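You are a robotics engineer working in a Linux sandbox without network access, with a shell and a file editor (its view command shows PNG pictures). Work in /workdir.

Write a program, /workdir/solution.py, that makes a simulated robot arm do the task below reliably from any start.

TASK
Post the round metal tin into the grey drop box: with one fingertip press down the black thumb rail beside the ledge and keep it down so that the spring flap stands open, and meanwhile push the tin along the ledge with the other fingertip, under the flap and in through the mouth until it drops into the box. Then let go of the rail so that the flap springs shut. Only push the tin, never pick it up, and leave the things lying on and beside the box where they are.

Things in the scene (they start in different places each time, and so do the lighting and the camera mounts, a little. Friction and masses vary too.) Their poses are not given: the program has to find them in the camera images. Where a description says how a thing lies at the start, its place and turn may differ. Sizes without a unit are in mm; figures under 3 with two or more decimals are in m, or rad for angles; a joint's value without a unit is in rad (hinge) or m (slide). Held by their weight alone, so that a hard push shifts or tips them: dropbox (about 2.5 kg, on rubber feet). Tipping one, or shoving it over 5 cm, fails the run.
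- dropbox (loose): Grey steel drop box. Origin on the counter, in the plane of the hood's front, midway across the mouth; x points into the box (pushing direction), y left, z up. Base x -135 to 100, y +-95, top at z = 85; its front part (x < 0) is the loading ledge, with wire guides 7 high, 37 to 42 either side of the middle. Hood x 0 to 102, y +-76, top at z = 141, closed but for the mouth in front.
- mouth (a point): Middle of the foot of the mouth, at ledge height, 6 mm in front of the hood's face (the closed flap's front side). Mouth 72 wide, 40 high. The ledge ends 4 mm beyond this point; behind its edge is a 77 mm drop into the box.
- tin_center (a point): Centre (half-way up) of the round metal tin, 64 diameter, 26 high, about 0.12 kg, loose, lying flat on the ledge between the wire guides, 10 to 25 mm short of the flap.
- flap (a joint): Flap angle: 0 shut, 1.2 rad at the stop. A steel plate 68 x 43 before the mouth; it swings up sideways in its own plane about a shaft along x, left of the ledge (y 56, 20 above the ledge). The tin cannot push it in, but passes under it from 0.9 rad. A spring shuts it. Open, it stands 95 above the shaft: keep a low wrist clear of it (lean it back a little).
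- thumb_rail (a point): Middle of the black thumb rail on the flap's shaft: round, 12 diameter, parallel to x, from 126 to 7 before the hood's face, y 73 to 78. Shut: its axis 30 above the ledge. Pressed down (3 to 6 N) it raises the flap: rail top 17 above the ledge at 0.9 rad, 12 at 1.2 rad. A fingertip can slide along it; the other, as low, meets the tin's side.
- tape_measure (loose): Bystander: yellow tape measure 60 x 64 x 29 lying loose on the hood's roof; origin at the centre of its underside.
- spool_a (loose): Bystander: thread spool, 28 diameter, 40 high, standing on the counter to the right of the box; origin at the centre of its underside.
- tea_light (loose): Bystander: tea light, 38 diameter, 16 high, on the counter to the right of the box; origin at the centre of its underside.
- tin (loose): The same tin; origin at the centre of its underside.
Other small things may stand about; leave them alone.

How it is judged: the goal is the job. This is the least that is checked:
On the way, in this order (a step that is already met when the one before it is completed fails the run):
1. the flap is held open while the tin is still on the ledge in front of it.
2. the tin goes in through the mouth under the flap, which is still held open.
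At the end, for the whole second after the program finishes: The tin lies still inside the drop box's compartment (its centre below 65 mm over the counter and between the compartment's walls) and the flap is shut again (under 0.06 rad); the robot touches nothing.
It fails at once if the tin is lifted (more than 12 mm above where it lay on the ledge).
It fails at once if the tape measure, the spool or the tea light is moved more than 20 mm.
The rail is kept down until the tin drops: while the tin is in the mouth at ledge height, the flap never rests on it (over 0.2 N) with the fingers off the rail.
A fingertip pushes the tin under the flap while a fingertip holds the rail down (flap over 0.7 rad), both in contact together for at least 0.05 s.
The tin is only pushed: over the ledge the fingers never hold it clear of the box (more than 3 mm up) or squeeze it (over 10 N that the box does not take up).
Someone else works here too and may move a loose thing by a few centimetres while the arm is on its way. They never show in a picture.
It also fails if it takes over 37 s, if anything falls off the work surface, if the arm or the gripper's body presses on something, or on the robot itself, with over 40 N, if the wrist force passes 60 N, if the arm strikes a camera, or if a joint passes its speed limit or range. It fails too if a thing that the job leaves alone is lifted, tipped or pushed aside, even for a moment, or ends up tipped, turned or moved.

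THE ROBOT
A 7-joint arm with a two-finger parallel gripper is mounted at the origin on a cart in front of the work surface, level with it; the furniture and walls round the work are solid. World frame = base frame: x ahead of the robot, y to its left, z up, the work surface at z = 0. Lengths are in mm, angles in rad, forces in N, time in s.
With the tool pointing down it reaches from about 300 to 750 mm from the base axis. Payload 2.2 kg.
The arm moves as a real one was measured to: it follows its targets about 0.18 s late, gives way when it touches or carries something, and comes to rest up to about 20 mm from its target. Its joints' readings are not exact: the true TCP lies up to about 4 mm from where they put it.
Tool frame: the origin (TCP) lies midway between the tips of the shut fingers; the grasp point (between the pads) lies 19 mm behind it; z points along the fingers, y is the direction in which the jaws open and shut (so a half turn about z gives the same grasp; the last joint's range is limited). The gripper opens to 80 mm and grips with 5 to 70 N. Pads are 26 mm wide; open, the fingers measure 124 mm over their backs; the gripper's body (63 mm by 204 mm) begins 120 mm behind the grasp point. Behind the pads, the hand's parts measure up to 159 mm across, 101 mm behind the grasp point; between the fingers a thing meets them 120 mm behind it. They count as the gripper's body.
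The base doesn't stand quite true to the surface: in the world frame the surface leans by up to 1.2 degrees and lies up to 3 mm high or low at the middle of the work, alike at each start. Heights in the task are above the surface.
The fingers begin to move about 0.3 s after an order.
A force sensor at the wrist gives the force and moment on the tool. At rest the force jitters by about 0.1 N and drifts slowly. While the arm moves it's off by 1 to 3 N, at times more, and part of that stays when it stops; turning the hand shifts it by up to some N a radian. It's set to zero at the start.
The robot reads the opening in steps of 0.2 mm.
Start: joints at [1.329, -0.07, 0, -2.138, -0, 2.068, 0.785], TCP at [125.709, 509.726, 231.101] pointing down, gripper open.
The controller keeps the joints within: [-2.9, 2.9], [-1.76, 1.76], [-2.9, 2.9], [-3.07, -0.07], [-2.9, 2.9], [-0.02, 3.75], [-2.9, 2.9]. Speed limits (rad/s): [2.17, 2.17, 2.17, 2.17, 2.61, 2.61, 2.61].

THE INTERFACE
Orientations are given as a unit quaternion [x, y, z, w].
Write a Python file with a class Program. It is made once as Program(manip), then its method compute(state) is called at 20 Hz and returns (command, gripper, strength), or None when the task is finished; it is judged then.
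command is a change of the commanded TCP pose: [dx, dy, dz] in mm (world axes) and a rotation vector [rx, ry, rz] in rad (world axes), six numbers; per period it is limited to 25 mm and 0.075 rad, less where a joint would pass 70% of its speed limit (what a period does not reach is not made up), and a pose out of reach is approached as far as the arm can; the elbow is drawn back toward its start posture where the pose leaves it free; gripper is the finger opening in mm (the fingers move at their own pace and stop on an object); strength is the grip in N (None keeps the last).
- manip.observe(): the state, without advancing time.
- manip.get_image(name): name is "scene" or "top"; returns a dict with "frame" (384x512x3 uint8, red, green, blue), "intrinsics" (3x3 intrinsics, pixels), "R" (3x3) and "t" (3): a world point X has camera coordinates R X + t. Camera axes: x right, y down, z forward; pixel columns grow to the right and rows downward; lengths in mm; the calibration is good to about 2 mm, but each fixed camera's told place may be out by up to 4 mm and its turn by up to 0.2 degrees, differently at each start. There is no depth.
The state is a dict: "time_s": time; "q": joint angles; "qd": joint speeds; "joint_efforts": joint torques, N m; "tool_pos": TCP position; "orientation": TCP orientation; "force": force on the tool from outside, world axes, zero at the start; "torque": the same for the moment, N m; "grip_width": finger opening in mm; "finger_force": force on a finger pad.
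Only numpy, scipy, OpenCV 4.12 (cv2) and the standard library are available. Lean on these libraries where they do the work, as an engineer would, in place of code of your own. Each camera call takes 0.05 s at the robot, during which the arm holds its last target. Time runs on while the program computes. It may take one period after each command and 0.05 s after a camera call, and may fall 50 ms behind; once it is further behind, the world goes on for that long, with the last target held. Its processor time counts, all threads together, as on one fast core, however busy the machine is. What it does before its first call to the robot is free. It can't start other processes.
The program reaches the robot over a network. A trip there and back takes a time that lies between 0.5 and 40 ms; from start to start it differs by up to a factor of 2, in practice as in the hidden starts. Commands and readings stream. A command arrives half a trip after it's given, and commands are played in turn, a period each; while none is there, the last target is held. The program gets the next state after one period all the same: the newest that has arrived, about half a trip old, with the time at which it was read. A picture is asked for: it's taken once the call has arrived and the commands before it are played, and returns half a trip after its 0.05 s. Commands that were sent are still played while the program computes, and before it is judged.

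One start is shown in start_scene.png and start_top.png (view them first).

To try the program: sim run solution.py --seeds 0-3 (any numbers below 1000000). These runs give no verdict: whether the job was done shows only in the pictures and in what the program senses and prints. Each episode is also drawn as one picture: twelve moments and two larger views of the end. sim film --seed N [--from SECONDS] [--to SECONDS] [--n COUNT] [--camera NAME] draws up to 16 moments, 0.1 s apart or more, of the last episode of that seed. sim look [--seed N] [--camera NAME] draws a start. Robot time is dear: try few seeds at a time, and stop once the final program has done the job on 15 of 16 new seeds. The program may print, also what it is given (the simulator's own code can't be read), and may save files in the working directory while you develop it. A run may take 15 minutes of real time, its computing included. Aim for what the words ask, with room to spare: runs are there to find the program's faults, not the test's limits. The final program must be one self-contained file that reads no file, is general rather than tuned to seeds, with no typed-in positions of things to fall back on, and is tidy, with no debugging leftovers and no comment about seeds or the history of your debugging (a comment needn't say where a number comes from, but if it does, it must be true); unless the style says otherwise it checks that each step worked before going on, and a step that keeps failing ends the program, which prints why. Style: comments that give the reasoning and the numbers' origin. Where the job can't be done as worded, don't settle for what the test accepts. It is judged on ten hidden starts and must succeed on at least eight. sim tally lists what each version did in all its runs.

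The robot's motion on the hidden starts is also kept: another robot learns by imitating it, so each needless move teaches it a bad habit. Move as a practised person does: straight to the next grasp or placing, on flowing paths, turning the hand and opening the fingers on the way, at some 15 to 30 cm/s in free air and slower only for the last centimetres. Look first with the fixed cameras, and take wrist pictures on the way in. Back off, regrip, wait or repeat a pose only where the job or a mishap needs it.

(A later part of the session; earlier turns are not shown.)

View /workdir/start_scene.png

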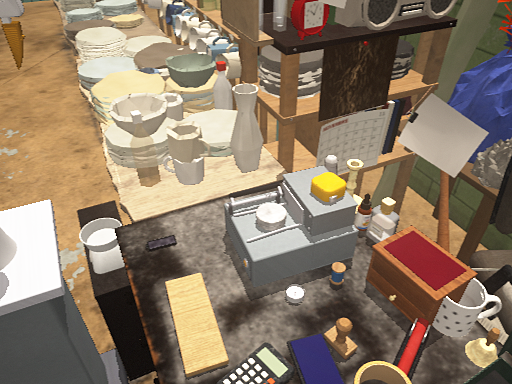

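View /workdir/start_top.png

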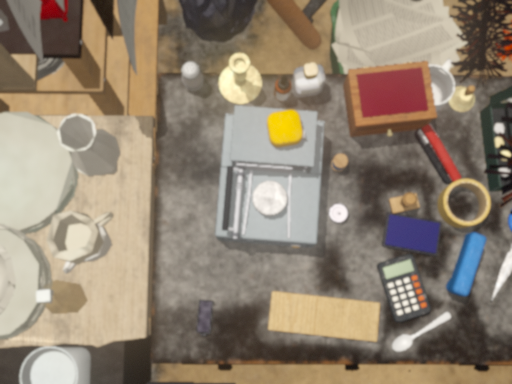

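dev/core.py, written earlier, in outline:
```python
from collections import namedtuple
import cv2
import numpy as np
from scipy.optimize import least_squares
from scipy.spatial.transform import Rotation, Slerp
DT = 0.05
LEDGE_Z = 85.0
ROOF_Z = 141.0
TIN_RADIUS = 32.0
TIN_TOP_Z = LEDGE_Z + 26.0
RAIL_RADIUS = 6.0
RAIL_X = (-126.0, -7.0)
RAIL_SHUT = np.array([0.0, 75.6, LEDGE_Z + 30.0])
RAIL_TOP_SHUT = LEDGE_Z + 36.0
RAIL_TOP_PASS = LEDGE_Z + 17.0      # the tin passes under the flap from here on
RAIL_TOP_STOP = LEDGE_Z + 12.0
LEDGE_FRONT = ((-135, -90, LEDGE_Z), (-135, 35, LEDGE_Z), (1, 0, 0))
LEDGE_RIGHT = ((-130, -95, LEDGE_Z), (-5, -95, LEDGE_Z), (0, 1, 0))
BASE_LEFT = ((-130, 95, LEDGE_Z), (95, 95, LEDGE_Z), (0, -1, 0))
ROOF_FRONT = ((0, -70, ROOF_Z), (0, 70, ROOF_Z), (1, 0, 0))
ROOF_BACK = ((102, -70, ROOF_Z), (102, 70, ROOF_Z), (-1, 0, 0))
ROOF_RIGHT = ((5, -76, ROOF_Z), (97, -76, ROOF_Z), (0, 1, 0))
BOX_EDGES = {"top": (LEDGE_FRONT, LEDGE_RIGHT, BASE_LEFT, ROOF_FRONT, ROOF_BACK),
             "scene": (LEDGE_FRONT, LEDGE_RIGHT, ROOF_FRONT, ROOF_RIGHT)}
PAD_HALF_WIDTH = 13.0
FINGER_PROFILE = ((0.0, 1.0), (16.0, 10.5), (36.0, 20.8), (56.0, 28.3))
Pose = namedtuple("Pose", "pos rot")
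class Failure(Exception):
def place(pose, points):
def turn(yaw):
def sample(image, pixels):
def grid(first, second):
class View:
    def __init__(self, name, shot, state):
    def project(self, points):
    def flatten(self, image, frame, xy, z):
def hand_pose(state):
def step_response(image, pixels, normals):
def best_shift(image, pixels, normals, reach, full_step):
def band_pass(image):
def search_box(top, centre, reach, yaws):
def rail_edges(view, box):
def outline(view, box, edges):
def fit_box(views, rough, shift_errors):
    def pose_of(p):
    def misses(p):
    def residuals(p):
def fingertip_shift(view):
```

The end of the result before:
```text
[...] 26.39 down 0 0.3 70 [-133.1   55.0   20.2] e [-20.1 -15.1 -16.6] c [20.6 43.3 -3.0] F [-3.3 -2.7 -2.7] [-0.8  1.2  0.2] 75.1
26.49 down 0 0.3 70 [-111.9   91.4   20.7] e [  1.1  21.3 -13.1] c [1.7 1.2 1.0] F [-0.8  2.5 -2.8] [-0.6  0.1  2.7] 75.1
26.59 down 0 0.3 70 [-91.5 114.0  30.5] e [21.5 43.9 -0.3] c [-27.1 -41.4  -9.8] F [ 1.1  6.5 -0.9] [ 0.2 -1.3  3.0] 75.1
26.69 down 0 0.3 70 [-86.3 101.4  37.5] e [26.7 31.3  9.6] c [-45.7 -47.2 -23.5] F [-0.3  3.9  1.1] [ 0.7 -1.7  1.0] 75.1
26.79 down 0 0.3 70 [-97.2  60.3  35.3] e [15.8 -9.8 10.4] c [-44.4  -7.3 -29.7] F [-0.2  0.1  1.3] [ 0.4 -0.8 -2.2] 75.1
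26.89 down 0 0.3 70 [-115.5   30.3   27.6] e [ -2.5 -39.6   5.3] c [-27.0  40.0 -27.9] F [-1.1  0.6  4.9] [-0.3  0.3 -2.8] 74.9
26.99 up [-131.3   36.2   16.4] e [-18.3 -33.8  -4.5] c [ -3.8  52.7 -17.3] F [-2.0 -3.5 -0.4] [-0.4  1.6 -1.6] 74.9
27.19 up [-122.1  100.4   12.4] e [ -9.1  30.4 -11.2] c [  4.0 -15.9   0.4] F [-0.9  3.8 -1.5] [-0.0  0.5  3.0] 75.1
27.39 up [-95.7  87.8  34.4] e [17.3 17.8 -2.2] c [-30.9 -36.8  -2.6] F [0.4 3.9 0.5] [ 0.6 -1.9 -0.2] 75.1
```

```bash
cd /workdir; cp data/probe.pkl data/probe1.pkl; cat > dev/arm.py <<'E'
import numpy as np,pickle
from scipy.spatial.transform import Rotation as Rot
DH=[(0,.333,0),(0,0,-np.pi/2),(0,.316,np.pi/2),(.0825,0,np.pi/2),(-.0825,.384,-np.pi/2),(0,0,np.pi/2),(.088,0,np.pi/2)]
LK=[(4.970684,(0.003875,0.002081,-0.04762),(0.70337,0.70661,0.009117)),(0.646926,(-0.003141,-0.02872,0.003495),(.007962,.02811,.025995)),
(3.228604,(.027518,.039252,-.066502),(.037242,.036155,.01083)),(3.587895,(-.05317,.104419,.027454),(.025853,.019552,.028323)),
(1.225946,(-.011953,.041065,-.038437),(.035549,.029474,.008627)),(1.666555,(.060149,-.014117,-.010517),(.001964,.004354,.005433)),(1.6,(.003,0,.11),(.018,.016,.007))]
RZ=Rot.from_euler('z',-np.pi/4).as_matrix()
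def kin(q,dyn=False):
    T=np.eye(4);Ts=[]
    for (a,d,al),t in zip(DH,q):
        ca,sa,c,s=np.cos(al),np.sin(al),np.cos(t),np.sin(t)
        T=T@np.array([[c,-s,0,a],[s*ca,c*ca,-sa,-d*sa],[s*sa,c*sa,ca,d*ca],[0,0,0,1]]);Ts.append(T)
    Ts=np.array(Ts);Z=Ts[:,:3,2];O=Ts[:,:3,3]
    p=O[6]+.3123*Z[6];J=np.vstack([np.cross(Z,p-O).T,Z.T])
    if not dyn: return p,T[:3,:3]@RZ,J
    M=np.zeros((7,7));g=np.zeros(7)
    for i,(m,c,I) in enumerate(LK):
        R=Ts[i,:3,:3];Jv=np.cross(Z,O[i]+R@c-O).T;Jw=Z.T.copy();Jv[:,i+1:]=0;Jw[:,i+1:]=0
        M+=m*Jv.T@Jv+Jw.T@R@np.diag(I)@R.T@Jw;g+=9.81*m*Jv[2]
    Jf=np.vstack([np.cross(Z,O[6]+.107*Z[6]-O).T,Z.T])
    return p,T[:3,:3]@RZ,J,M,g,Jf
Q0=np.array([1.329,-0.07,0,-2.138,0,2.068,0.785])
def ik(qt,p,R,kn):
    for k in range(3):
        pp,RR,J=kin(qt);Ji=np.linalg.pinv(J)
        qt=qt+Ji@np.r_[p-pp,Rot.from_matrix(R@RR.T).as_rotvec()]
        if k==0: qt=qt+kn*(np.eye(7)-Ji@J)@(Q0-qt)
    return qt
def load(f):
    L=pickle.load(open(f,'rb'))[0]
    if len(L[0])==3: L=[(l[0],np.r_[l[1],l[2]]) for l in L if l[0]['time_s']<8.8]
    else: L=[(l[0],l[4]) for l in L]
    return L
def targets(L,kn):
    qt=Q0.copy();p0,R0,_=kin(Q0);dp=p0-L[0][0]['tool_pos']/1000;o=[]
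    for st,c in L:
        qt=ik(qt,c[:3]/1000+dp,Rot.from_quat(c[3:]).as_matrix(),kn);o.append(qt)
    return np.array(o)
if __name__=='__main__':
    np.set_printoptions(precision=2,suppress=True,linewidth=200)
    for kn in (0.01,.015,.02,.03,.05):
        for f in('data/ex1.pkl','data/probe1.pkl'):
            L=load(f);qt=targets(L,kn);q=np.array([l[0]['q'] for l in L]);print(kn,f,np.sqrt(((qt[:-4]-q[4:])**2).mean(0))*1000)
E
python3 dev/arm.py
```

```text
0.01 data/ex1.pkl [476.44  49.83 476.34  40.64 107.12  30.52  76.85]
0.01 data/probe1.pkl [739.04  61.76 741.72  57.27 199.53  80.8  190.12]
0.015 data/ex1.pkl [468.77  49.32 468.79  40.58 103.99  30.45  74.6 ]
0.015 data/probe1.pkl [717.6   60.7  720.25  57.23 198.51  80.32 189.79]
0.02 data/ex1.pkl [464.5   49.06 464.55  40.53 102.06  30.42  73.12]
0.02 data/probe1.pkl [709.23  59.38 711.13  57.23 193.79  80.48 189.52]
0.03 data/ex1.pkl [460.79  48.86 460.81  40.47 100.06  30.4   71.41]
0.03 data/probe1.pkl [699.32  58.47 700.76  57.19 190.4   80.6  189.63]
0.05 data/ex1.pkl [459.16  48.83 459.07  40.41  98.82  30.41  70.02]
0.05 data/probe1.pkl [690.94  57.84 692.12  57.16 187.86  80.72 189.61]
```

```bash
cd /workdir; cat > dev/id2.py <<'E'
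import sys; sys.path.insert(0,'dev')
import arm
from arm import *
np.set_printoptions(precision=2,suppress=True,linewidth=200)
Ls=[load(f) for f in('data/ex1.pkl','data/probe1.pkl')]
print(np.array([l[0]['q'] for l in Ls[1][::25]]))
def tg(L,kn,W):
    qt=Q0.copy();p0,R0,_=kin(Q0);dp=p0-L[0][0]['tool_pos']/1000;o=[]
    for st,c in L:
        p,R=c[:3]/1000+dp,Rot.from_quat(c[3:]).as_matrix()
        for k in range(3):
            pp,RR,J=kin(qt);Ji=np.linalg.pinv(J)
            qt=qt+Ji@np.r_[p-pp,Rot.from_matrix(R@RR.T).as_rotvec()]
            if k==0: qt=qt+kn*(np.eye(7)-Ji@J)@(W*(Q0-qt))
        o.append(qt)
    return np.array(o)
for W in ([0,0,1,0,0,0,0],[0,1,1,1,1,1,0],[0,0,1,0,1,0,0]):
  for kn in (.02,.035,.05):
    print(W,kn,[np.sqrt(((tg(L,kn,np.array(W))[:-4]-np.array([l[0]['q'] for l in L])[4:])**2).mean(0))[[0,2,4]]*1000 for L in Ls])
E
python3 dev/id2.py
```

```text
[[ 1.33 -0.07  0.   -2.14  0.    2.07  0.78]
 [ 1.15 -0.26 -0.1  -2.29 -0.11  2.09  0.91]
 [ 0.69 -0.41 -0.19 -2.53 -0.3   2.33  1.16]
 [ 0.14 -0.19 -0.28 -2.63 -0.47  2.82  1.38]
 [ 0.01 -0.07 -0.23 -2.51 -0.15  2.68  1.12]
 [-0.05  0.11 -0.15 -2.31  0.    2.47  1.01]
 [-0.11  0.13 -0.1  -2.28  0.01  2.49  1.  ]
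 [-0.16  0.05 -0.07 -2.3  -0.    2.4   1.  ]
 [-0.17  0.14 -0.05 -2.32 -0.    2.52  1.  ]
 [-0.19  0.08 -0.03 -2.23 -0.01  2.41  1.04]
 [-0.18  0.13  0.   -2.32 -0.01  2.52  1.03]
 [-0.21  0.1  -0.01 -2.26 -0.01  2.44  1.  ]
 [-0.21  0.15 -0.01 -2.29 -0.01  2.48  1.  ]
 [-0.21  0.09  0.01 -2.3  -0.01  2.42  1.02]
 [-0.23  0.1  -0.01 -2.24 -0.01  2.44  1.  ]
 [-0.24 -0.14 -0.04 -2.53  0.1   2.73  0.57]
 [-0.2  -0.07 -0.   -2.58  0.14  2.83  0.53]
 [-0.16 -0.02  0.03 -2.58  0.17  2.85  0.54]
 [-0.22 -0.1  -0.02 -2.59  0.14  2.79  0.49]
 [-0.22 -0.03 -0.04 -2.59  0.17  2.88  0.46]
 [-0.22 -0.14  0.01 -2.59  0.13  2.77  0.55]
 [-0.18 -0.    0.03 -2.54  0.17  2.88  0.53]]
[0, 0, 1, 0, 0, 0, 0] 0.02 [array([163.43, 169.24,  44.  ]), array([ 93.57,  95.9 , 154.84])]
[0, 0, 1, 0, 0, 0, 0] 0.035 [array([39.63, 47.69, 27.89]), array([ 35.16,  35.35, 154.18])]
[0, 0, 1, 0, 0, 0, 0] 0.05 [array([52.45, 49.3 , 25.45]), array([ 30.84,  24.63, 153.62])]
[0, 1, 1, 1, 1, 1, 0] 0.02 [array([118.72, 124.47,  32.33]), array([ 69.28,  67.1 , 152.75])]
[0, 1, 1, 1, 1, 1, 0] 0.035 [array([15.99, 10.01, 22.25]), array([ 35.87,  19.61, 151.95])]
[0, 1, 1, 1, 1, 1, 0] 0.05 [array([87.98, 79.95, 29.48]), array([ 55.36,  42.3 , 151.66])]
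[0, 0, 1, 0, 1, 0, 0] 0.02 [array([128.67, 134.51,  34.71]), array([ 66.44,  61.73, 151.94])]
[0, 0, 1, 0, 1, 0, 0] 0.035 [array([ 8.35, 11.3 , 22.42]), array([ 45.01,  27.5 , 151.03])]
[0, 0, 1, 0, 1, 0, 0] 0.05 [array([78.9 , 71.6 , 27.64]), array([ 67.47,  53.88, 150.76])]
```

```bash
cd /workdir; cat >> dev/id2.py <<'E'
L=Ls[1];qt=tg(L,.033,np.array([0,1,1,1,1,1,0]));q=np.array([l[0]['q'] for l in L])
for i in range(0,len(L)-4,12): print(i,(qt[i]-q[i+4])*1000, np.abs(qt[i+1]-qt[i]).max()*20)
E
python3 dev/id2.py | tail -45
```

```text
0 [-0.01 -1.18  0.03  3.78 -0.01 -4.97  0.38] 0.006885479803873384
12 [-14.46 -68.91  -8.08 -54.29 -19.11   8.1   38.85] 0.38439630561890925
24 [-15.07 -43.19  -4.34 -44.68 -20.11  30.17  44.81] 0.32687821035241704
36 [-15.91 -44.12  -5.9  -42.74 -21.75  29.48  45.41] 0.38035148366342586
48 [-17.82 -26.69  -9.36 -31.3  -22.88  31.73  44.65] 0.4263817561422578
60 [-20.13  22.39 -10.96  -4.99 -21.52  41.7   45.2 ] 0.4547802803289036
72 [-14.95  31.92 -11.85   9.   -15.29  38.37  41.1 ] 0.3464377473204472
84 [  2.29 -24.76  17.75   3.81   5.64 -14.99   9.95] 0.12057346193000862
96 [ 38.54  57.12   0.7  101.98  67.55 -91.03 -53.51] 0.8911134625995576
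108 [-11.63 -38.37  -4.75  -1.76  -2.87 -38.77 -19.97] 0.5506539560638983
120 [-6.86 23.53  3.67 16.13 22.88 23.56 -0.5 ] 0.23569321528634113
132 [ -7.49  -3.19   1.07 -13.54  15.85 -10.26 -27.29] 0.16510405565553832
144 [ -5.27 -23.12   2.26  11.88   8.16 -31.66 -11.32] 0.7172423668548777
156 [ -4.3   46.64   4.34 -10.17 -12.7   46.59  23.04] 0.40220065858056153
168 [ -1.53 -30.43  -2.18 -47.31  -2.8  -11.74  12.99] 0.46229297046660456
180 [ -5.78 -39.38 -19.79  13.58  -3.14 -43.93   9.44] 0.3299518925774425
192 [-15.06  25.24  -8.11  18.31  -2.85  15.92   2.7 ] 0.23551101762016913
204 [-21.45 -66.03  -6.84  19.41 -11.1  -63.75   1.34] 0.3431922169036863
216 [  7.36   1.25 -12.01  50.41 -12.89  -9.52  25.75] 0.39749713948141085
228 [25.41 21.49  1.49  2.62 -2.19 35.29 20.41] 0.408810255380363
240 [ 40.94   3.49  19.12 -45.82  24.58  21.9   -1.15] 0.4391661226385679
252 [ 10.98 -12.11  -1.38  20.13  -3.73 -49.21 -12.21] 0.4563987255626589
264 [ -1.43  38.67  -6.72 -15.04  -0.53  40.81 -13.84] 0.4118118188637482
276 [ -0.32 -29.28  -5.51 -42.8    6.53 -20.59  -5.9 ] 0.37448656558192184
288 [ -2.74   9.17  -9.09  24.    10.33 -24.51   1.67] 0.1596129750451869
300 [ -0.76  -3.58  -7.36 -22.89  -2.35  42.29   9.88] 0.13505118039707442
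312 [ -7.29 -67.39 -13.69  17.48 -16.02 -69.31  17.86] 0.2738611974209526
324 [  3.27 -37.56  -6.73  24.06 -13.74 -16.18  25.71] 0.5534557659144995
336 [25.69 74.29  7.84 29.42 10.38 45.91 27.06] 0.4956341479458537
348 [ 36.97 -37.97  18.65 -62.9   17.96 -20.32  23.18] 0.3945101821829766
360 [  39.19  -95.48   -1.96 -205.81  100.72  177.15 -254.11] 3.2044295956557036
372 [  19.29   44.88  -21.65  -12.52  155.14   71.   -305.89] 0.9999113751988364
384 [ -16.1   -62.49    2.09  -73.07  184.13   64.93 -321.94] 0.3569717546465978
396 [   1.64  -31.95  -12.25  -60.91  205.16   91.09 -312.89] 0.2437457042421788
408 [  22.4     6.68  -24.28  -71.67  226.45  148.02 -330.15] 0.46268935049308874
420 [  52.06   30.82  -10.01  -72.52  277.12  155.49 -356.75] 0.745445569387958
432 [  85.71  -17.9    31.48  -85.74  242.21  113.11 -290.83] 0.695595869888968
444 [  64.74   40.15   -1.6   -79.49  225.89  162.92 -344.36] 0.5015919104217101
456 [  36.38  -37.9   -22.61  -84.96  190.25   78.39 -336.05] 0.24633101769824445
468 [  -4.03   27.77  -63.79  -21.79  314.81  110.11 -498.01] 0.5480638523996662
480 [  17.2    34.33   38.12  -37.4   490.79  135.13 -564.98] 0.4286142617995108
492 [  -2.59  -59.59   27.18  -91.1   148.1    70.85 -247.22] 0.2943716089206294
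504 [  57.65  -47.22   14.53  -48.07  221.5    65.9  -297.85] 0.5438240873687274
516 [ 117.96   75.65   10.12   -7.67  315.33  151.94 -384.04] 0.7002266810318497
528 [ 105.52    6.97  -15.6  -100.56  344.65  146.82 -450.88] 0.6675086331337885
```

```bash
cd /workdir; cat > dev/id3.py <<'E'
import sys; sys.path.insert(0,'dev')
import arm
from arm import *
from scipy.optimize import least_squares
np.set_printoptions(precision=2,suppress=True,linewidth=200)
W=np.array([0,1,1,1,1,1,0])
def ik2(qt,p,R,kn=.033):
    for k in range(3):
        pp,RR,J=kin(qt);Ji=np.linalg.pinv(J)
        qt=qt+Ji@np.r_[p-pp,Rot.from_matrix(R@RR.T).as_rotvec()]
        if k==0: qt=qt+kn*(np.eye(7)-Ji@J)@(W*(Q0-qt))
    return qt
if __name__=='__main__':
    Ls=[load('data/ex1.pkl'),load('data/probe1.pkl')[:355]]
    H=10;S=[]
    for L in Ls:
        qt=Q0.copy();p0,R0,_=kin(Q0);dp=p0-L[0][0]['tool_pos']/1000;o=[]
        dR=Rot.from_quat(L[0][0]['orientation']).inv()*Rot.from_matrix(R0)
        for st,c in L:
            qt=ik2(qt,c[:3]/1000+dp,(Rot.from_quat(c[3:])*dR).as_matrix());o.append(qt)
        qt=np.array(o);q=np.array([l[0]['q'] for l in L]);qd=np.array([l[0]['qd'] for l in L]);t=np.array([l[0]['time_s'] for l in L]);F=np.array([l[0]['force'] for l in L])
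        K=[kin(x,True) for x in q]
        for i in range(3,len(L)-H-1,4):
            if t[i+H]-t[i-3]>(H+3)*.05+.02 or np.abs(F[i:i+H+1]).max()>3.8: continue
            S.append((q[i:i+H+1],qd[i],qt[i-3:i+H+1],[k[3] for k in K[i:i+H]],[k[5] for k in K[i:i+H]]))
    q,qd,qt,M,J=[np.array(x) for x in zip(*S)];print(len(S))
    def simu(x):
        Kq,Dq,f=x[:7],x[7:14],x[14:21];kx,kr,dx,dr,delay,armat=x[21:27];b=x[27:34]
        a=q[:,0].copy();v=qd.copy();out=[];n=5;h=.05/n
        for k in range(H):
            Jk=J[:,k];JT=Jk.transpose(0,2,1)
            K=np.diag(Kq)+JT@(np.array([kx]*3+[kr]*3)[:,None]*Jk);D=np.diag(Dq)+JT@(np.array([dx]*3+[dr]*3)[:,None]*Jk)
            Mk=M[:,k]+armat*np.eye(7)
            for j in range(n):
                s=3+k+(j+.5)/n-1-delay/.05;i=int(np.floor(s));tq=qt[:,i]+(s-i)*(qt[:,i+1]-qt[:,i])
                rhs=(Mk@v[...,None])[...,0]+h*((K@(tq-a)[...,None])[...,0]+b)
                vv=v
                for it in range(3):
                    A=Mk+h*D+h*np.eye(7)*(f/np.sqrt(vv**2+.004**2))[:,None]
                    vv=np.linalg.solve(A,rhs[...,None])[...,0]
                v=vv;a=a+h*v
            out.append(a)
        return np.array(out).transpose(1,0,2)-q[:,1:]
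    x0=np.array([40,30,50,25,35,25,10,4,6,5,5,3,2,1,.6,1,.6,1,.6,.5,.4,400,15,37,2,.02,.1]+[0]*7,float)
    sc=np.maximum(abs(x0),.3);sc[25]=.02
    r=least_squares(lambda x:np.r_[simu(x).ravel()*1000,(x-x0)/sc*3],x0,x_scale=sc,loss='soft_l1',f_scale=3,max_nfev=25,diff_step=None,bounds=([0]*25+[-.04,0]+[-5]*7,[np.inf]*25+[.095,2]+[5]*7))
    x=r.x;print(x[:7],x[7:14],x[14:21],x[21:27],x[27:],sep='\n');print(np.sqrt((simu(x)**2).mean((0,1)))*1000,np.sqrt((simu(x0)**2).mean((0,1)))*1000)
    np.save('data/arm.npy',x)
E
time OMP_NUM_THREADS=1 python3 dev/id3.py
```

```text
70
[44.49 24.51 92.84 14.39 41.58 18.66  6.7 ]
[ 6.    5.49 12.29  3.18  4.71  1.82  0.58]
[0.58 0.8  0.   0.6  0.81 0.57 0.33]
[287.03  10.46  29.95   1.63   0.08   0.05]
[-0.28  1.04  0.68 -0.35 -0.17 -0.01 -0.06]
[4.22 2.17 4.38 1.74 1.85 2.08 0.96] [19.08 20.61 10.9  15.62 12.71 24.69 13.84]

real	0m10.128s
user	0m9.940s
sys	0m0.131s
```

```bash
cd /workdir; sim film --seed 1 --from 4.6 --to 7.6 --n 12; cat > dev/ov.py <<'E'
import sys; sys.path.insert(0,'dev')
from core import *
import pickle
log,ims,o,q=pickle.load(open('data/probe1.pkl','rb'));box=Pose(o,Rotation.from_quat(q))
d=ims[1];out=[]
for n in('top','scene'):
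    v=View(n,d[n],d['state_'+n]);v.shift,_=fingertip_shift(v);s=7;h=65
    u0=v.project(place(box,[-60,30,110])).round()-h
    M=np.array([[s,0,(-u0[0]+.5)*s-.5],[0,s,(-u0[1]+.5)*s-.5]],float)
    im=cv2.warpAffine(d[n]['frame'][...,::-1],M,(2*h*s,2*h*s),flags=cv2.INTER_CUBIC)
    P=list(outline(v,box,BOX_EDGES[n]+rail_edges(v,box))[1])+[v.project(place(v.hand,[x,y*v.opening/2,0])) for x in(-13,0,13) for y in(-1,1)]
    for p in P: cv2.circle(im,tuple((M@np.r_[p,1]).round().astype(int)),2,(0,0,255),-1)
    out.append(im);print(box.rot.inv().apply(v.hand.pos-o),v.hand.rot.as_euler('ZYX'))
cv2.imwrite('z.png',np.hstack(out))
E
python3 dev/ov.py; ls -t pics | head -3
```

View /workdir/z.png

```text
picture: /workdir/pics/part_0_1.png
[-95.80880108  41.77057509 141.28556372] [-0.42077123 -0.43687024 -3.13864446]
[-94.56944074  46.14899886 143.17073039] [-0.4127897  -0.4403189  -3.13797398]
part_0_1.png
film_14_1.png
film_13_0.png
```

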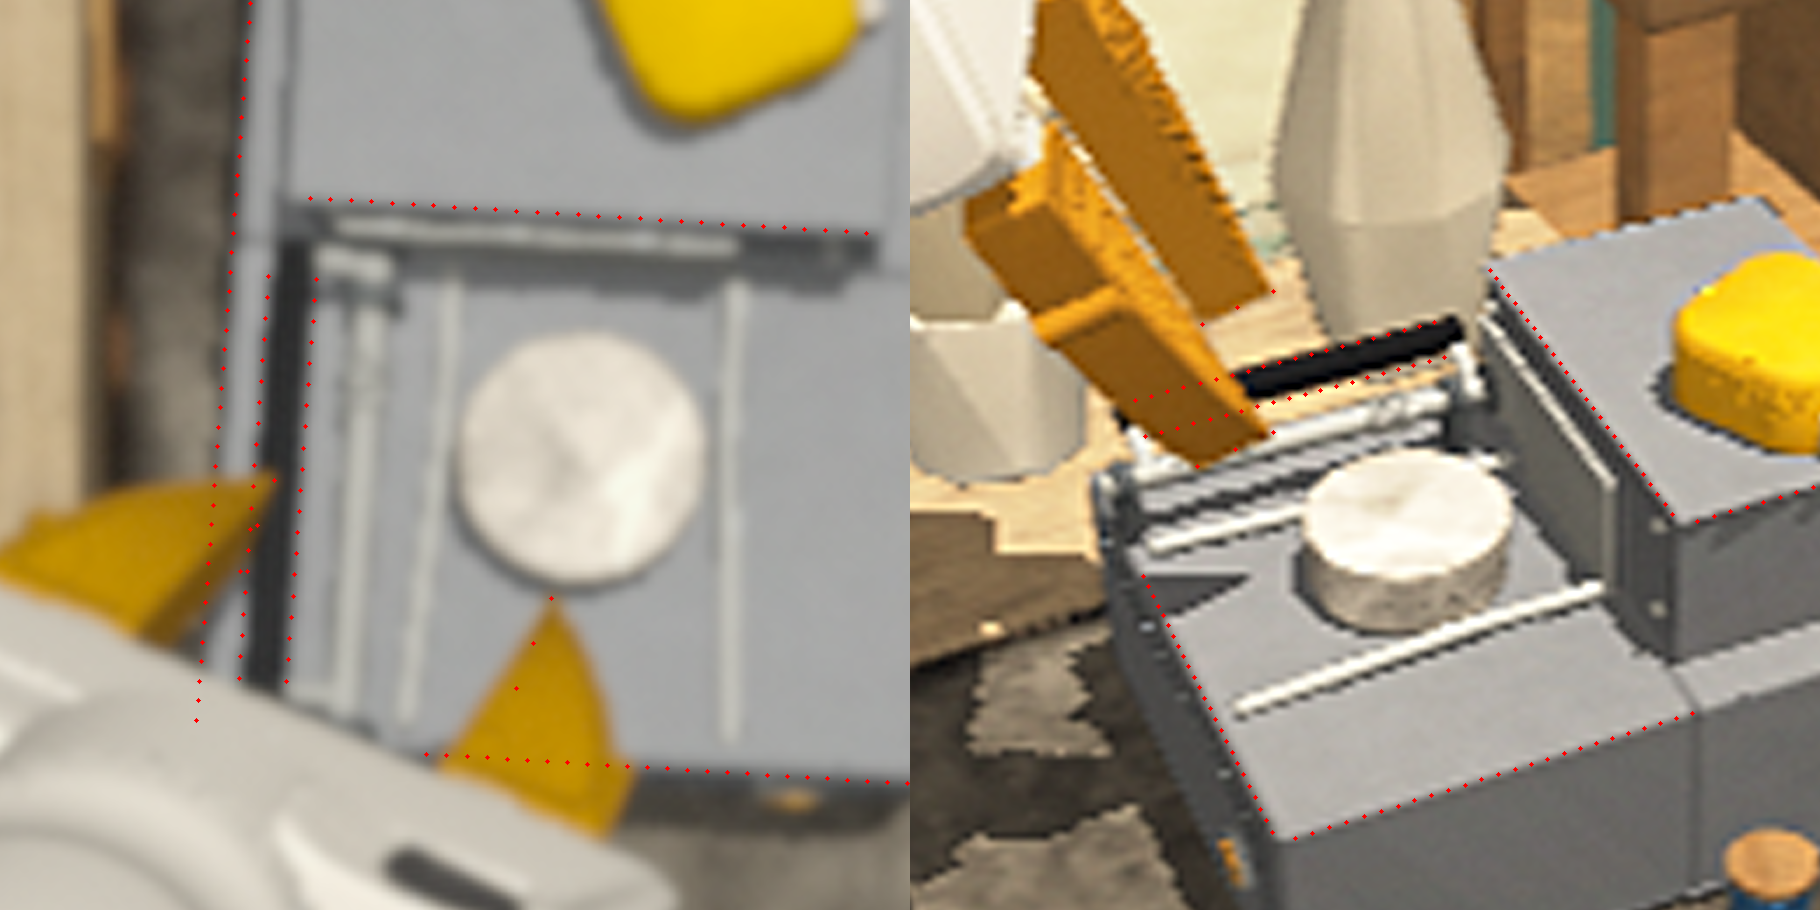

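View /workdir/pics/part_0_1.png

```bash
cd /workdir; sim film --seed 1 --from 6.3 --to 7.5 --n 4 --camera top;  sim film --seed 1 --from 6.3 --to 7.5 --n 4 --camera side; python3 - <<'E'
import pickle
log,ims,o,q=pickle.load(open('/workdir/data/probe1.pkl','rb'))
for l in log[84:92]: print(l[0]['time_s'],l[0]['tool_pos'])
for d in ims: print([(d[k]['time_s'],d[k]['tool_pos']) for k in('state_top','state_scene')],d['top'].keys())
E
```

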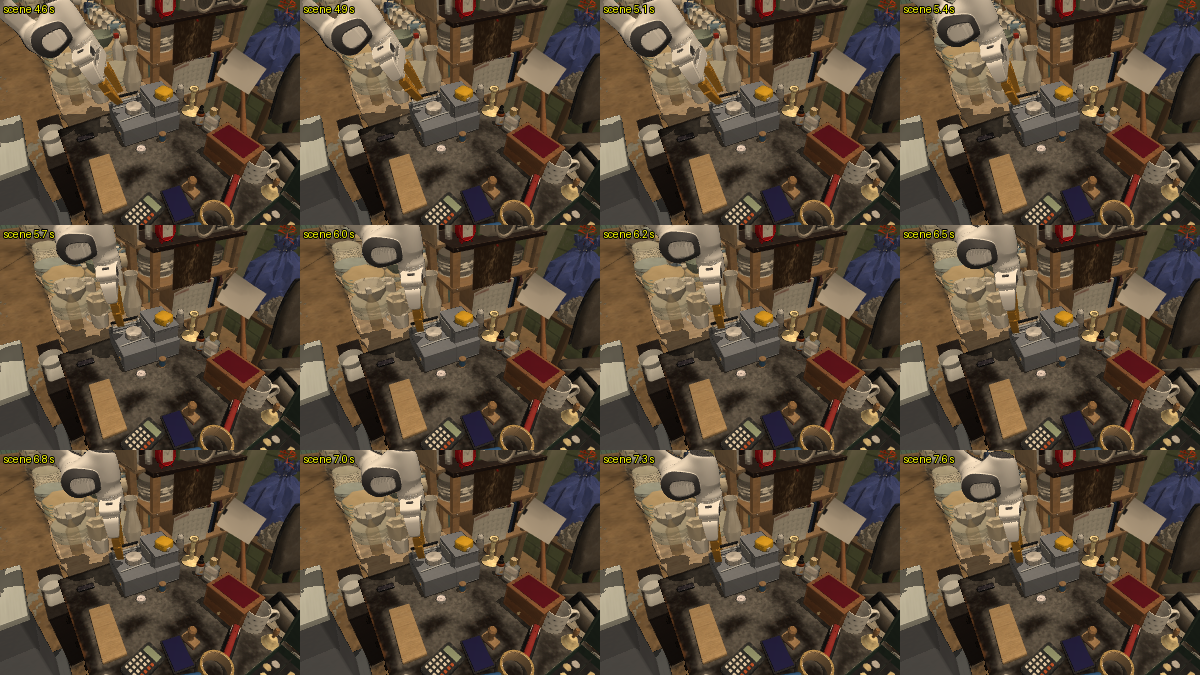

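```text
picture: /workdir/pics/part_1_1.png
4.425 [ 528.04472249 -124.15967665  130.52406392]
4.475 [ 529.16808421 -124.49147167  130.91604266]
4.525 [ 530.38746137 -123.75658748  131.77047749]
4.575 [ 531.80734907 -122.10399731  132.76946703]
4.625 [ 533.69941326 -118.84859541  134.05890206]
4.8417 [ 538.58580428 -107.16565527  139.26386085]
4.8917 [ 538.82417825 -107.21173213  139.94425979]
4.9417 [ 538.77568107 -108.07900258  140.23559535]
[(0.0667, array([125.68185677, 509.6007566 , 229.09273918])), (0.1583, array([125.68091328, 509.5944011 , 229.08346432]))] dict_keys(['frame', 'intrinsics', 'R', 't'])
[(4.7083, array([ 536.53374964, -112.18677033,  136.40098629])), (4.7917, array([ 538.08470667, -107.92000559,  138.31140855]))] dict_keys(['frame', 'intrinsics', 'R', 't'])
refused: cameras: scene, top
```

View /workdir/pics/part_1_1.png

```bash
cd /workdir; sim film --seed 1 --from 7.4 --to 7.4 --n 1; sim film --seed 1 --from 10.1 --to 10.1 --n 1;  sim film --seed 1 --from 15.4 --to 15.4 --n 1; python3 -c "
import cv2,glob
for f in sorted(glob.glob('pics/part*')): print(f,cv2.imread(f).shape)"
```

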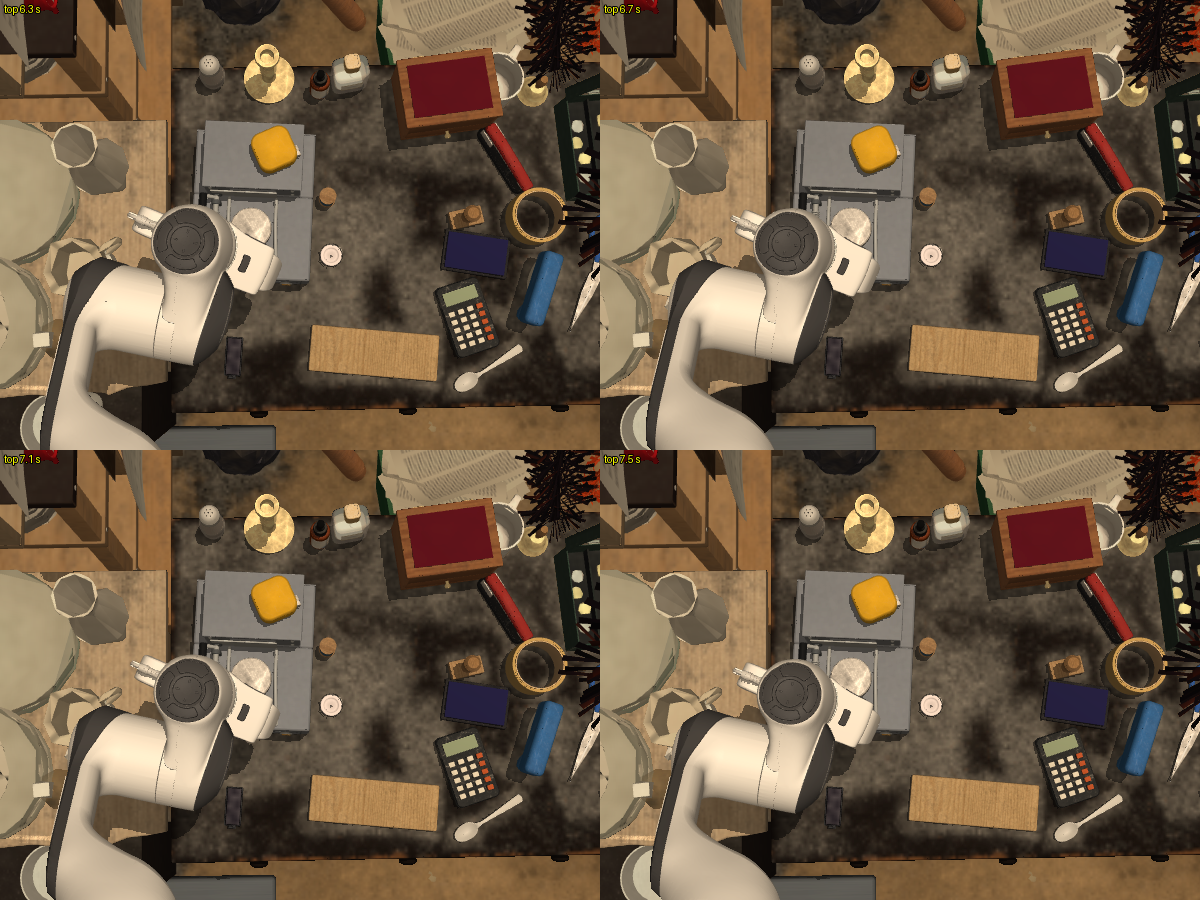

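```text
picture: /workdir/pics/part_2_1.png
picture: /workdir/pics/part_3_1.png
picture: /workdir/pics/part_4_1.png
pics/part_0_1.png (675, 1200, 3)
pics/part_1_1.png (900, 1200, 3)
pics/part_2_1.png (450, 1200, 3)
pics/part_3_1.png (450, 1200, 3)
pics/part_4_1.png (450, 1200, 3)
```

```bash
cd /workdir; python3 -c "
import cv2,numpy as np
cv2.imwrite('z.png',np.hstack([cv2.resize(cv2.convertScaleAbs(cv2.imread('pics/part_%d_1.png'%i)[150:290,210:340],alpha=1.6),None,fx=5,fy=5,interpolation=cv2.INTER_CUBIC) for i in(2,3,4)]))"
```

View /workdir/z.png

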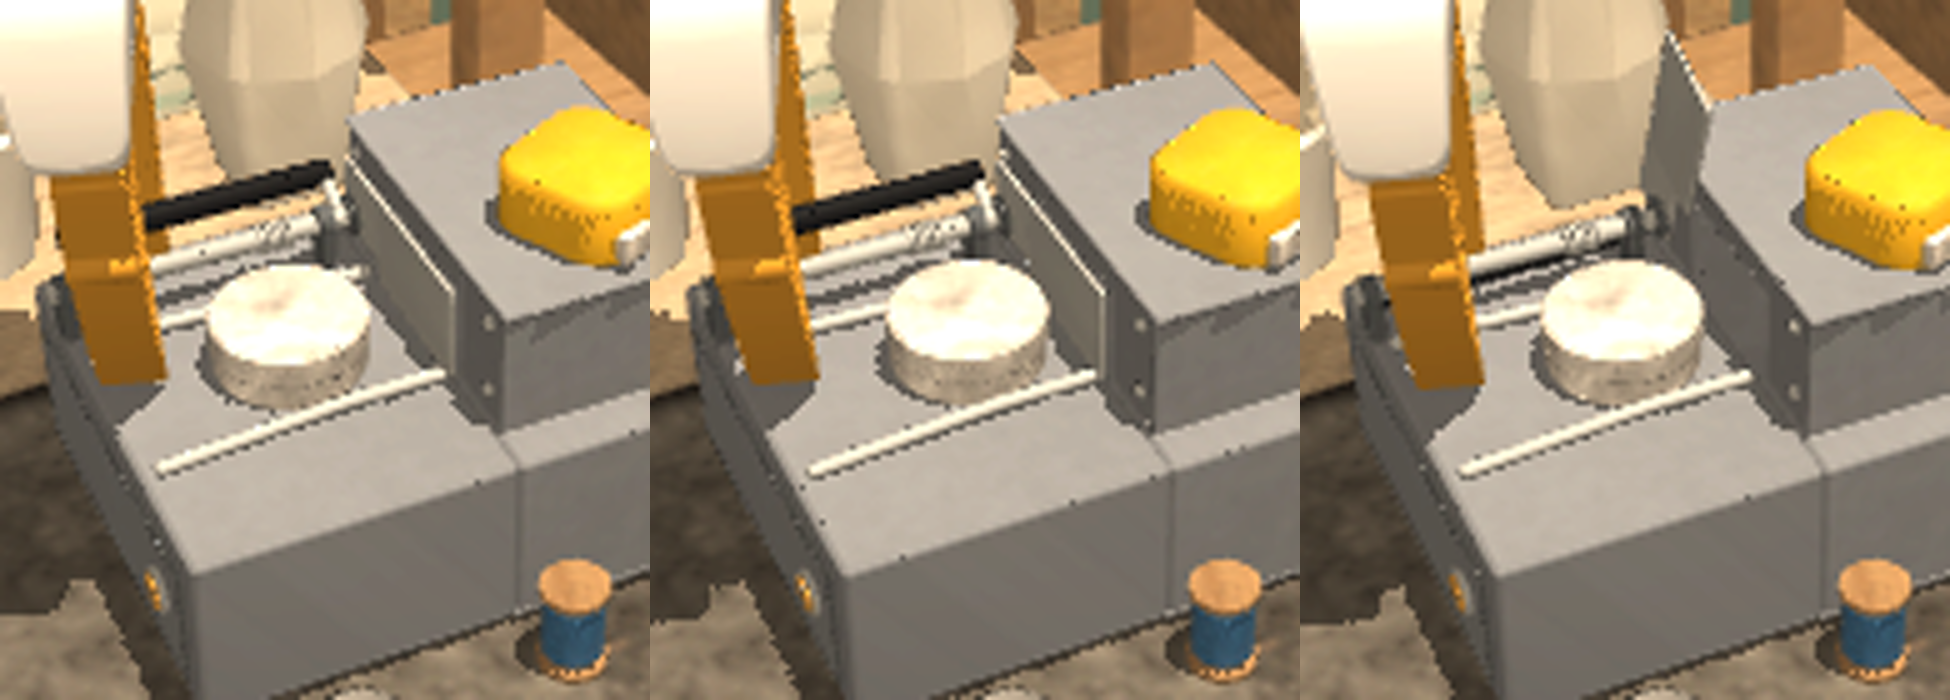

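```bash
cd /workdir; cat > dev/ov2.py <<'E'
import sys; sys.path.insert(0,'dev')
from core import *
import pickle
np.set_printoptions(precision=2,suppress=True,linewidth=200)
log,ims,o,q=pickle.load(open('data/probe1.pkl','rb'));box=Pose(o,Rotation.from_quat(q))
print(box.rot.as_euler('ZYX',degrees=True))
d=ims[1];out=[];V=[]
for n in('top','scene'):
    v=View(n,d[n],d['state_'+n]);v.shift,_=fingertip_shift(v);s=11;h=40;V.append(v)
    u0=v.project(place(box,[-80,40,125])).round()-h
    M=np.array([[s,0,(-u0[0]+.5)*s-.5],[0,s,(-u0[1]+.5)*s-.5]],float)
    im=cv2.warpAffine(d[n]['frame'][...,::-1],M,(2*h*s,2*h*s),flags=cv2.INTER_CUBIC)
    for p in outline(v,box,BOX_EDGES[n]+rail_edges(v,box))[1]: cv2.circle(im,tuple((M@np.r_[p,1]).round().astype(int)),2,(0,0,255),-1)
    for p in [v.project(place(v.hand,[x,y*(v.opening/2+t),-b])) for x in(-13,13) for y in(-1,1) for b,t in ((0,0),)+FINGER_PROFILE]: cv2.circle(im,tuple((M@np.r_[p,1]).round().astype(int)),3,(255,0,0),-1)
    out.append(im);print(v.shift,box.rot.inv().apply(place(v.hand,[13,-v.opening/2,0])-o))
cv2.imwrite('z.png',np.hstack(out))
b,s=fit_box(V,box,[.15,.15]);print(b.pos,[v.shift for v in V])
E
python3 dev/ov2.py
```

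View /workdir/z.png

```text
[-4.55 -0.96  0.06]
[-0.25  3.62] [-72.09  73.24 146.45]
[0.38 1.12] [-71.13  77.82 148.41]
[ 631.36 -161.42   -3.23] [array([-0.12,  3.48]), array([0.12, 1.  ])]
```

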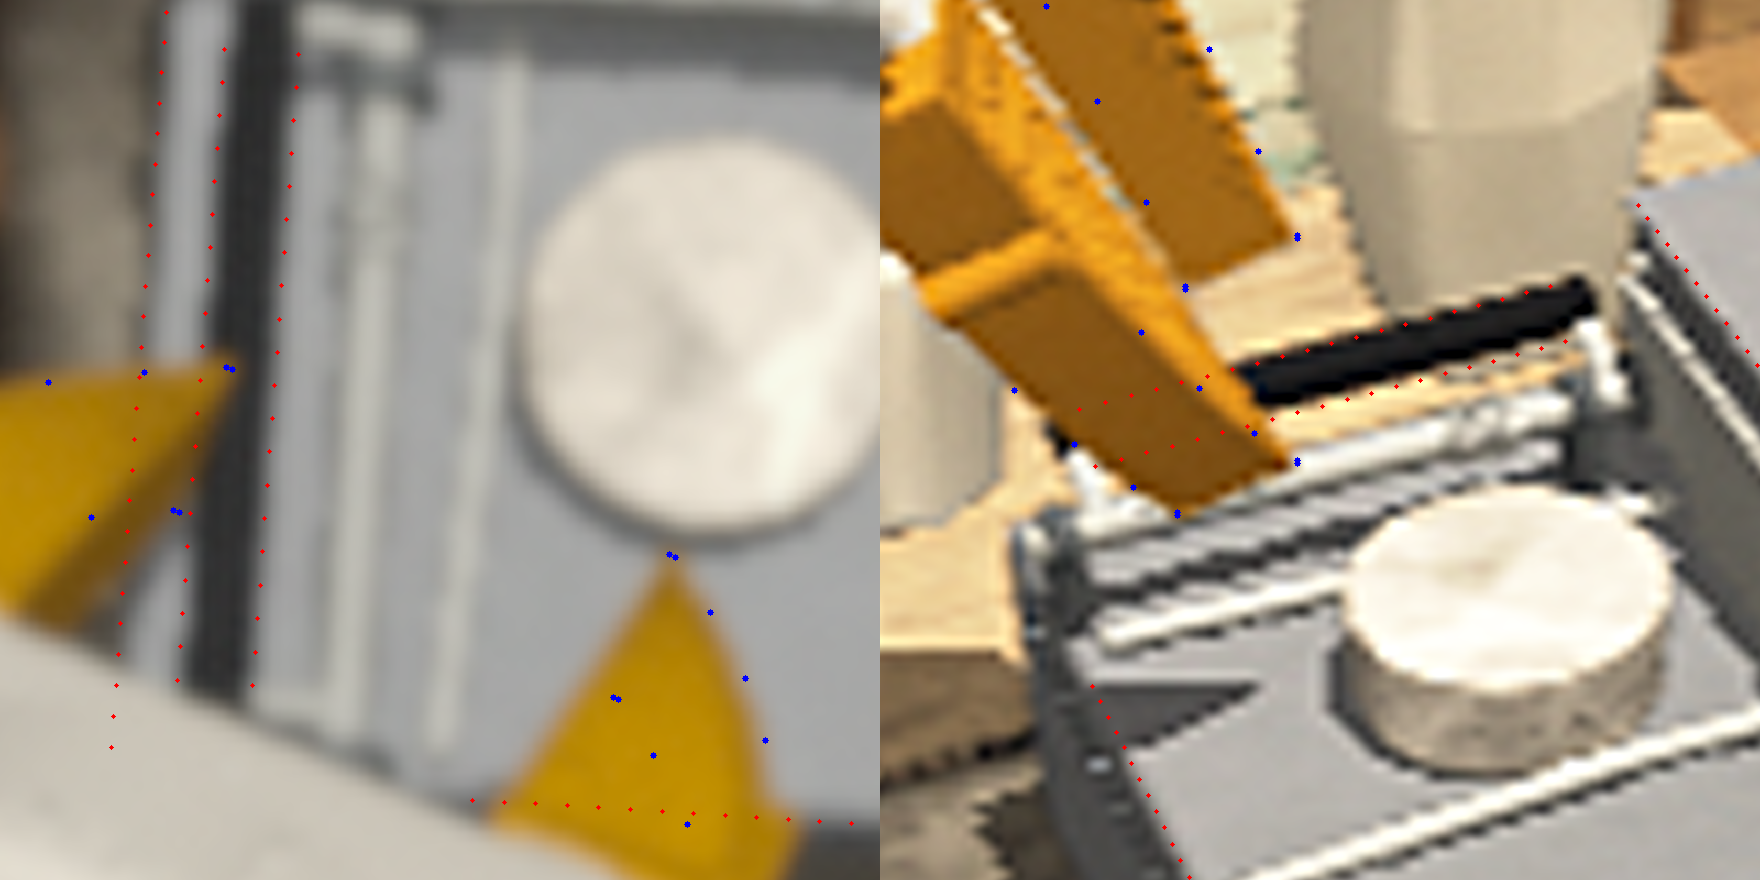

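```bash
cd /workdir; for t in 0.1 4.6 6.2 7.4 15.4; do sim film --seed 1 --from $t --to $t --n 1 --camera top; done; python3 -c "
import cv2,numpy as np
I=[cv2.imread('pics/part_%d_1.png'%i)[110:300,180:340] for i in range(5,10)]
g=[cv2.cvtColor(i[5:75,10:140],6).astype(np.float32) for i in I]
print([cv2.phaseCorrelate(g[0],x) for x in g])
cv2.imwrite('z.png',np.hstack([cv2.resize(cv2.convertScaleAbs(i,alpha=1.4),None,fx=3,fy=3,interpolation=cv2.INTER_CUBIC) for i in I[1:]]))"
```

View /workdir/z.png

```text
picture: /workdir/pics/part_5_1.png
picture: /workdir/pics/part_6_1.png
picture: /workdir/pics/part_7_1.png
picture: /workdir/pics/part_8_1.png
picture: /workdir/pics/part_9_1.png
[((0.5, 0.0), 1.0), ((0.5, 0.0), 1.0), ((1.4952314606439217, 0.043745547230855664), 0.9615879362993279), ((1.4958875723477263, 0.04476952303566861), 0.9633734675591865), ((3.6659068627153317, -0.6070483653037684), 0.860941559591411)]
```

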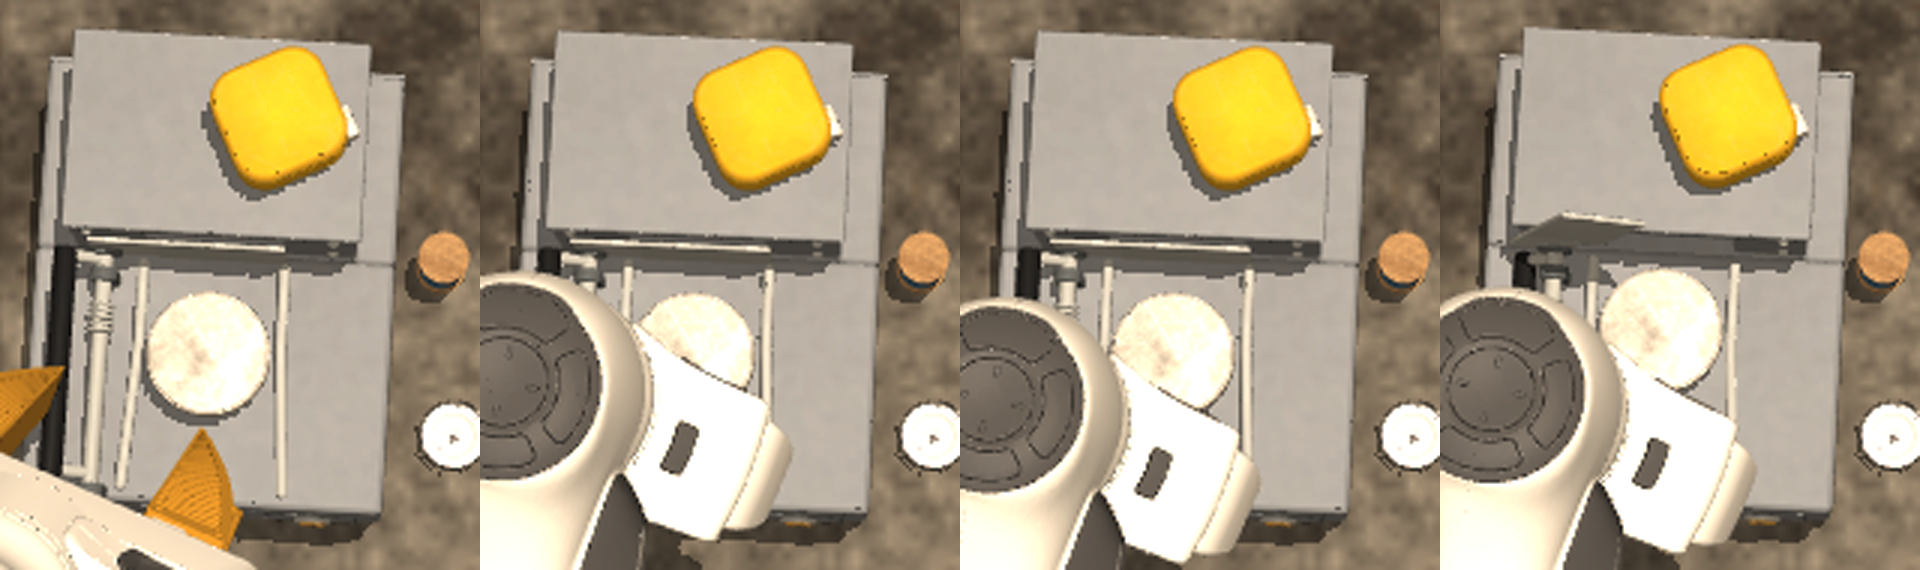

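```bash
cd /workdir; cat > dev/offsim.py <<'E'
import sys; sys.path.insert(0,'dev')
from arm import *
from id3 import ik2
X=np.load('data/arm.npy')
class Sim:
    """identified arm + optional rail contact"""
    def __init__(s,box=None,lat=0.,scale=1.,fs=1.,seed=0,rail=(3.5,5),mu=.5):
        x=X.copy();s.Kq,s.Dq,s.f=x[:7]*scale,x[7:14]*scale,x[14:21]*fs;s.f[2]=.4;s.x=x;s.b=x[27:34]*[0,1,.5,1,1,1,1]
        s.q=Q0.copy();s.v=np.zeros(7);s.qt=[Q0.copy()]*5;s.t=0;s.delay=x[25]+lat
        s.p,s.R,_=kin(Q0);s.box=box;s.F=np.zeros(3);s.rng=np.random.default_rng(seed);s.w=75;s.rail=rail;s.mu=mu;s.tipv=np.zeros(3)
    def state(s):
        p,R,J=kin(s.q)
        return dict(time_s=s.t,q=s.q.copy(),qd=s.v.copy(),tool_pos=p*1000+s.rng.normal(0,.03,3),orientation=Rot.from_matrix(R).as_quat(),force=s.F+s.rng.normal(0,.35,3),grip_width=s.w,torque=np.zeros(3))
    def step(s,c):
        s.p=s.p+np.array(c[:3])/1000;s.R=Rot.from_rotvec(c[3:]).as_matrix()@s.R
        s.qt=s.qt[1:]+[ik2(s.qt[-1],s.p,s.R)];n=10;h=.05/n;x=s.x
        p,R,J,M,g,Jf=kin(s.q,True);M=M+x[26]*np.eye(7);q0=s.q.copy()
        K=np.diag(s.Kq)+Jf.T@(np.repeat(x[21:23],3)[:,None]*Jf);D=np.diag(s.Dq)+Jf.T@(np.repeat(x[23:25],3)[:,None]*Jf)
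        r=-R[:,1]*s.w/2000;Jt=J[:3]+np.cross(J[3:].T,r).T
        for j in range(n):
            u=4+(j+.5)/n-1-s.delay/.05;i=int(np.floor(u));tq=s.qt[i]+(u-i)*(s.qt[i+1]-s.qt[i])
            F=np.zeros(3);N=0
            if s.box is not None:
                z=s.box.rot.inv().apply((p+r+Jt@(s.q-q0))*1000-s.box.pos)[2]-85
                if z<36: N=min(1,(36-z))*np.interp(z,[12,36],s.rail[::-1])+max(0,12-z)*15
                F[2]=N
            rhs=M@s.v+h*(K@(tq-s.q)+s.b+Jt.T@F);vv=s.v
            for it in range(4):
                cf=s.mu*N/np.sqrt(((Jt[:2]@vv)**2).sum()+.001**2)
                vv=np.linalg.solve(M+h*D+h*np.diag(s.f/np.sqrt(vv**2+.002**2))+h*cf*Jt[:2].T@Jt[:2],rhs)
            s.v=vv;s.q=s.q+h*vv;F[:2]=-cf*(Jt[:2]@vv)
        s.F=F;s.t+=.05
if __name__=='__main__':
    np.set_printoptions(precision=2,suppress=True,linewidth=200)
    q=np.array([-.17,.14,-.05,-2.32,0,2.5,1]);p,R,J,M,g,Jf=kin(q,True)
    K=np.diag(X[:7])+Jf.T@(np.repeat(X[21:23],3)[:,None]*Jf)
    print(np.linalg.inv(J[:3]@np.linalg.inv(K)@J[:3].T)/1000);print(J@np.linalg.inv(K)*X[14:21]*1000);print(np.diag(K), np.linalg.inv(K)*X[14:21]*1000,sep='\n')
E
python3 dev/offsim.py
```

```text
[[ 0.29  0.01 -0.15]
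 [ 0.01  0.33  0.03]
 [-0.15  0.03  0.47]]
[[  0.39   2.07   0.     3.11   0.51   3.36   0.12]
 [  1.75  -0.59   0.    -0.75   2.2   -0.77   0.51]
 [ -0.    -3.26  -0.     0.82  -0.04  -0.77  -0.  ]
 [ -0.13  -0.03   0.    -0.17  10.09  -3.46  -1.09]
 [  0.03   2.64  -0.     0.6   -2.27 -15.25   0.12]
 [  1.26  -0.02   0.    -0.01  -4.66   0.11 -17.68]]
[133.77 114.25 182.59 105.45  52.06  34.63  17.16]
[[ 6.54  0.02 -0.   -0.02  0.49 -0.    1.13]
 [ 0.01 13.32 -0.    6.65  0.1   1.27  0.01]
 [-3.08 -0.02  0.    0.01  0.06  0.    0.54]
 [-0.02  8.96  0.   12.21  0.06 -5.87  0.  ]
 [ 0.35  0.09  0.    0.05 16.9   0.01 -3.24]
 [-0.    1.78  0.   -6.13  0.01 22.78  0.  ]
 [ 1.97  0.03  0.    0.   -7.92  0.   21.88]]
```

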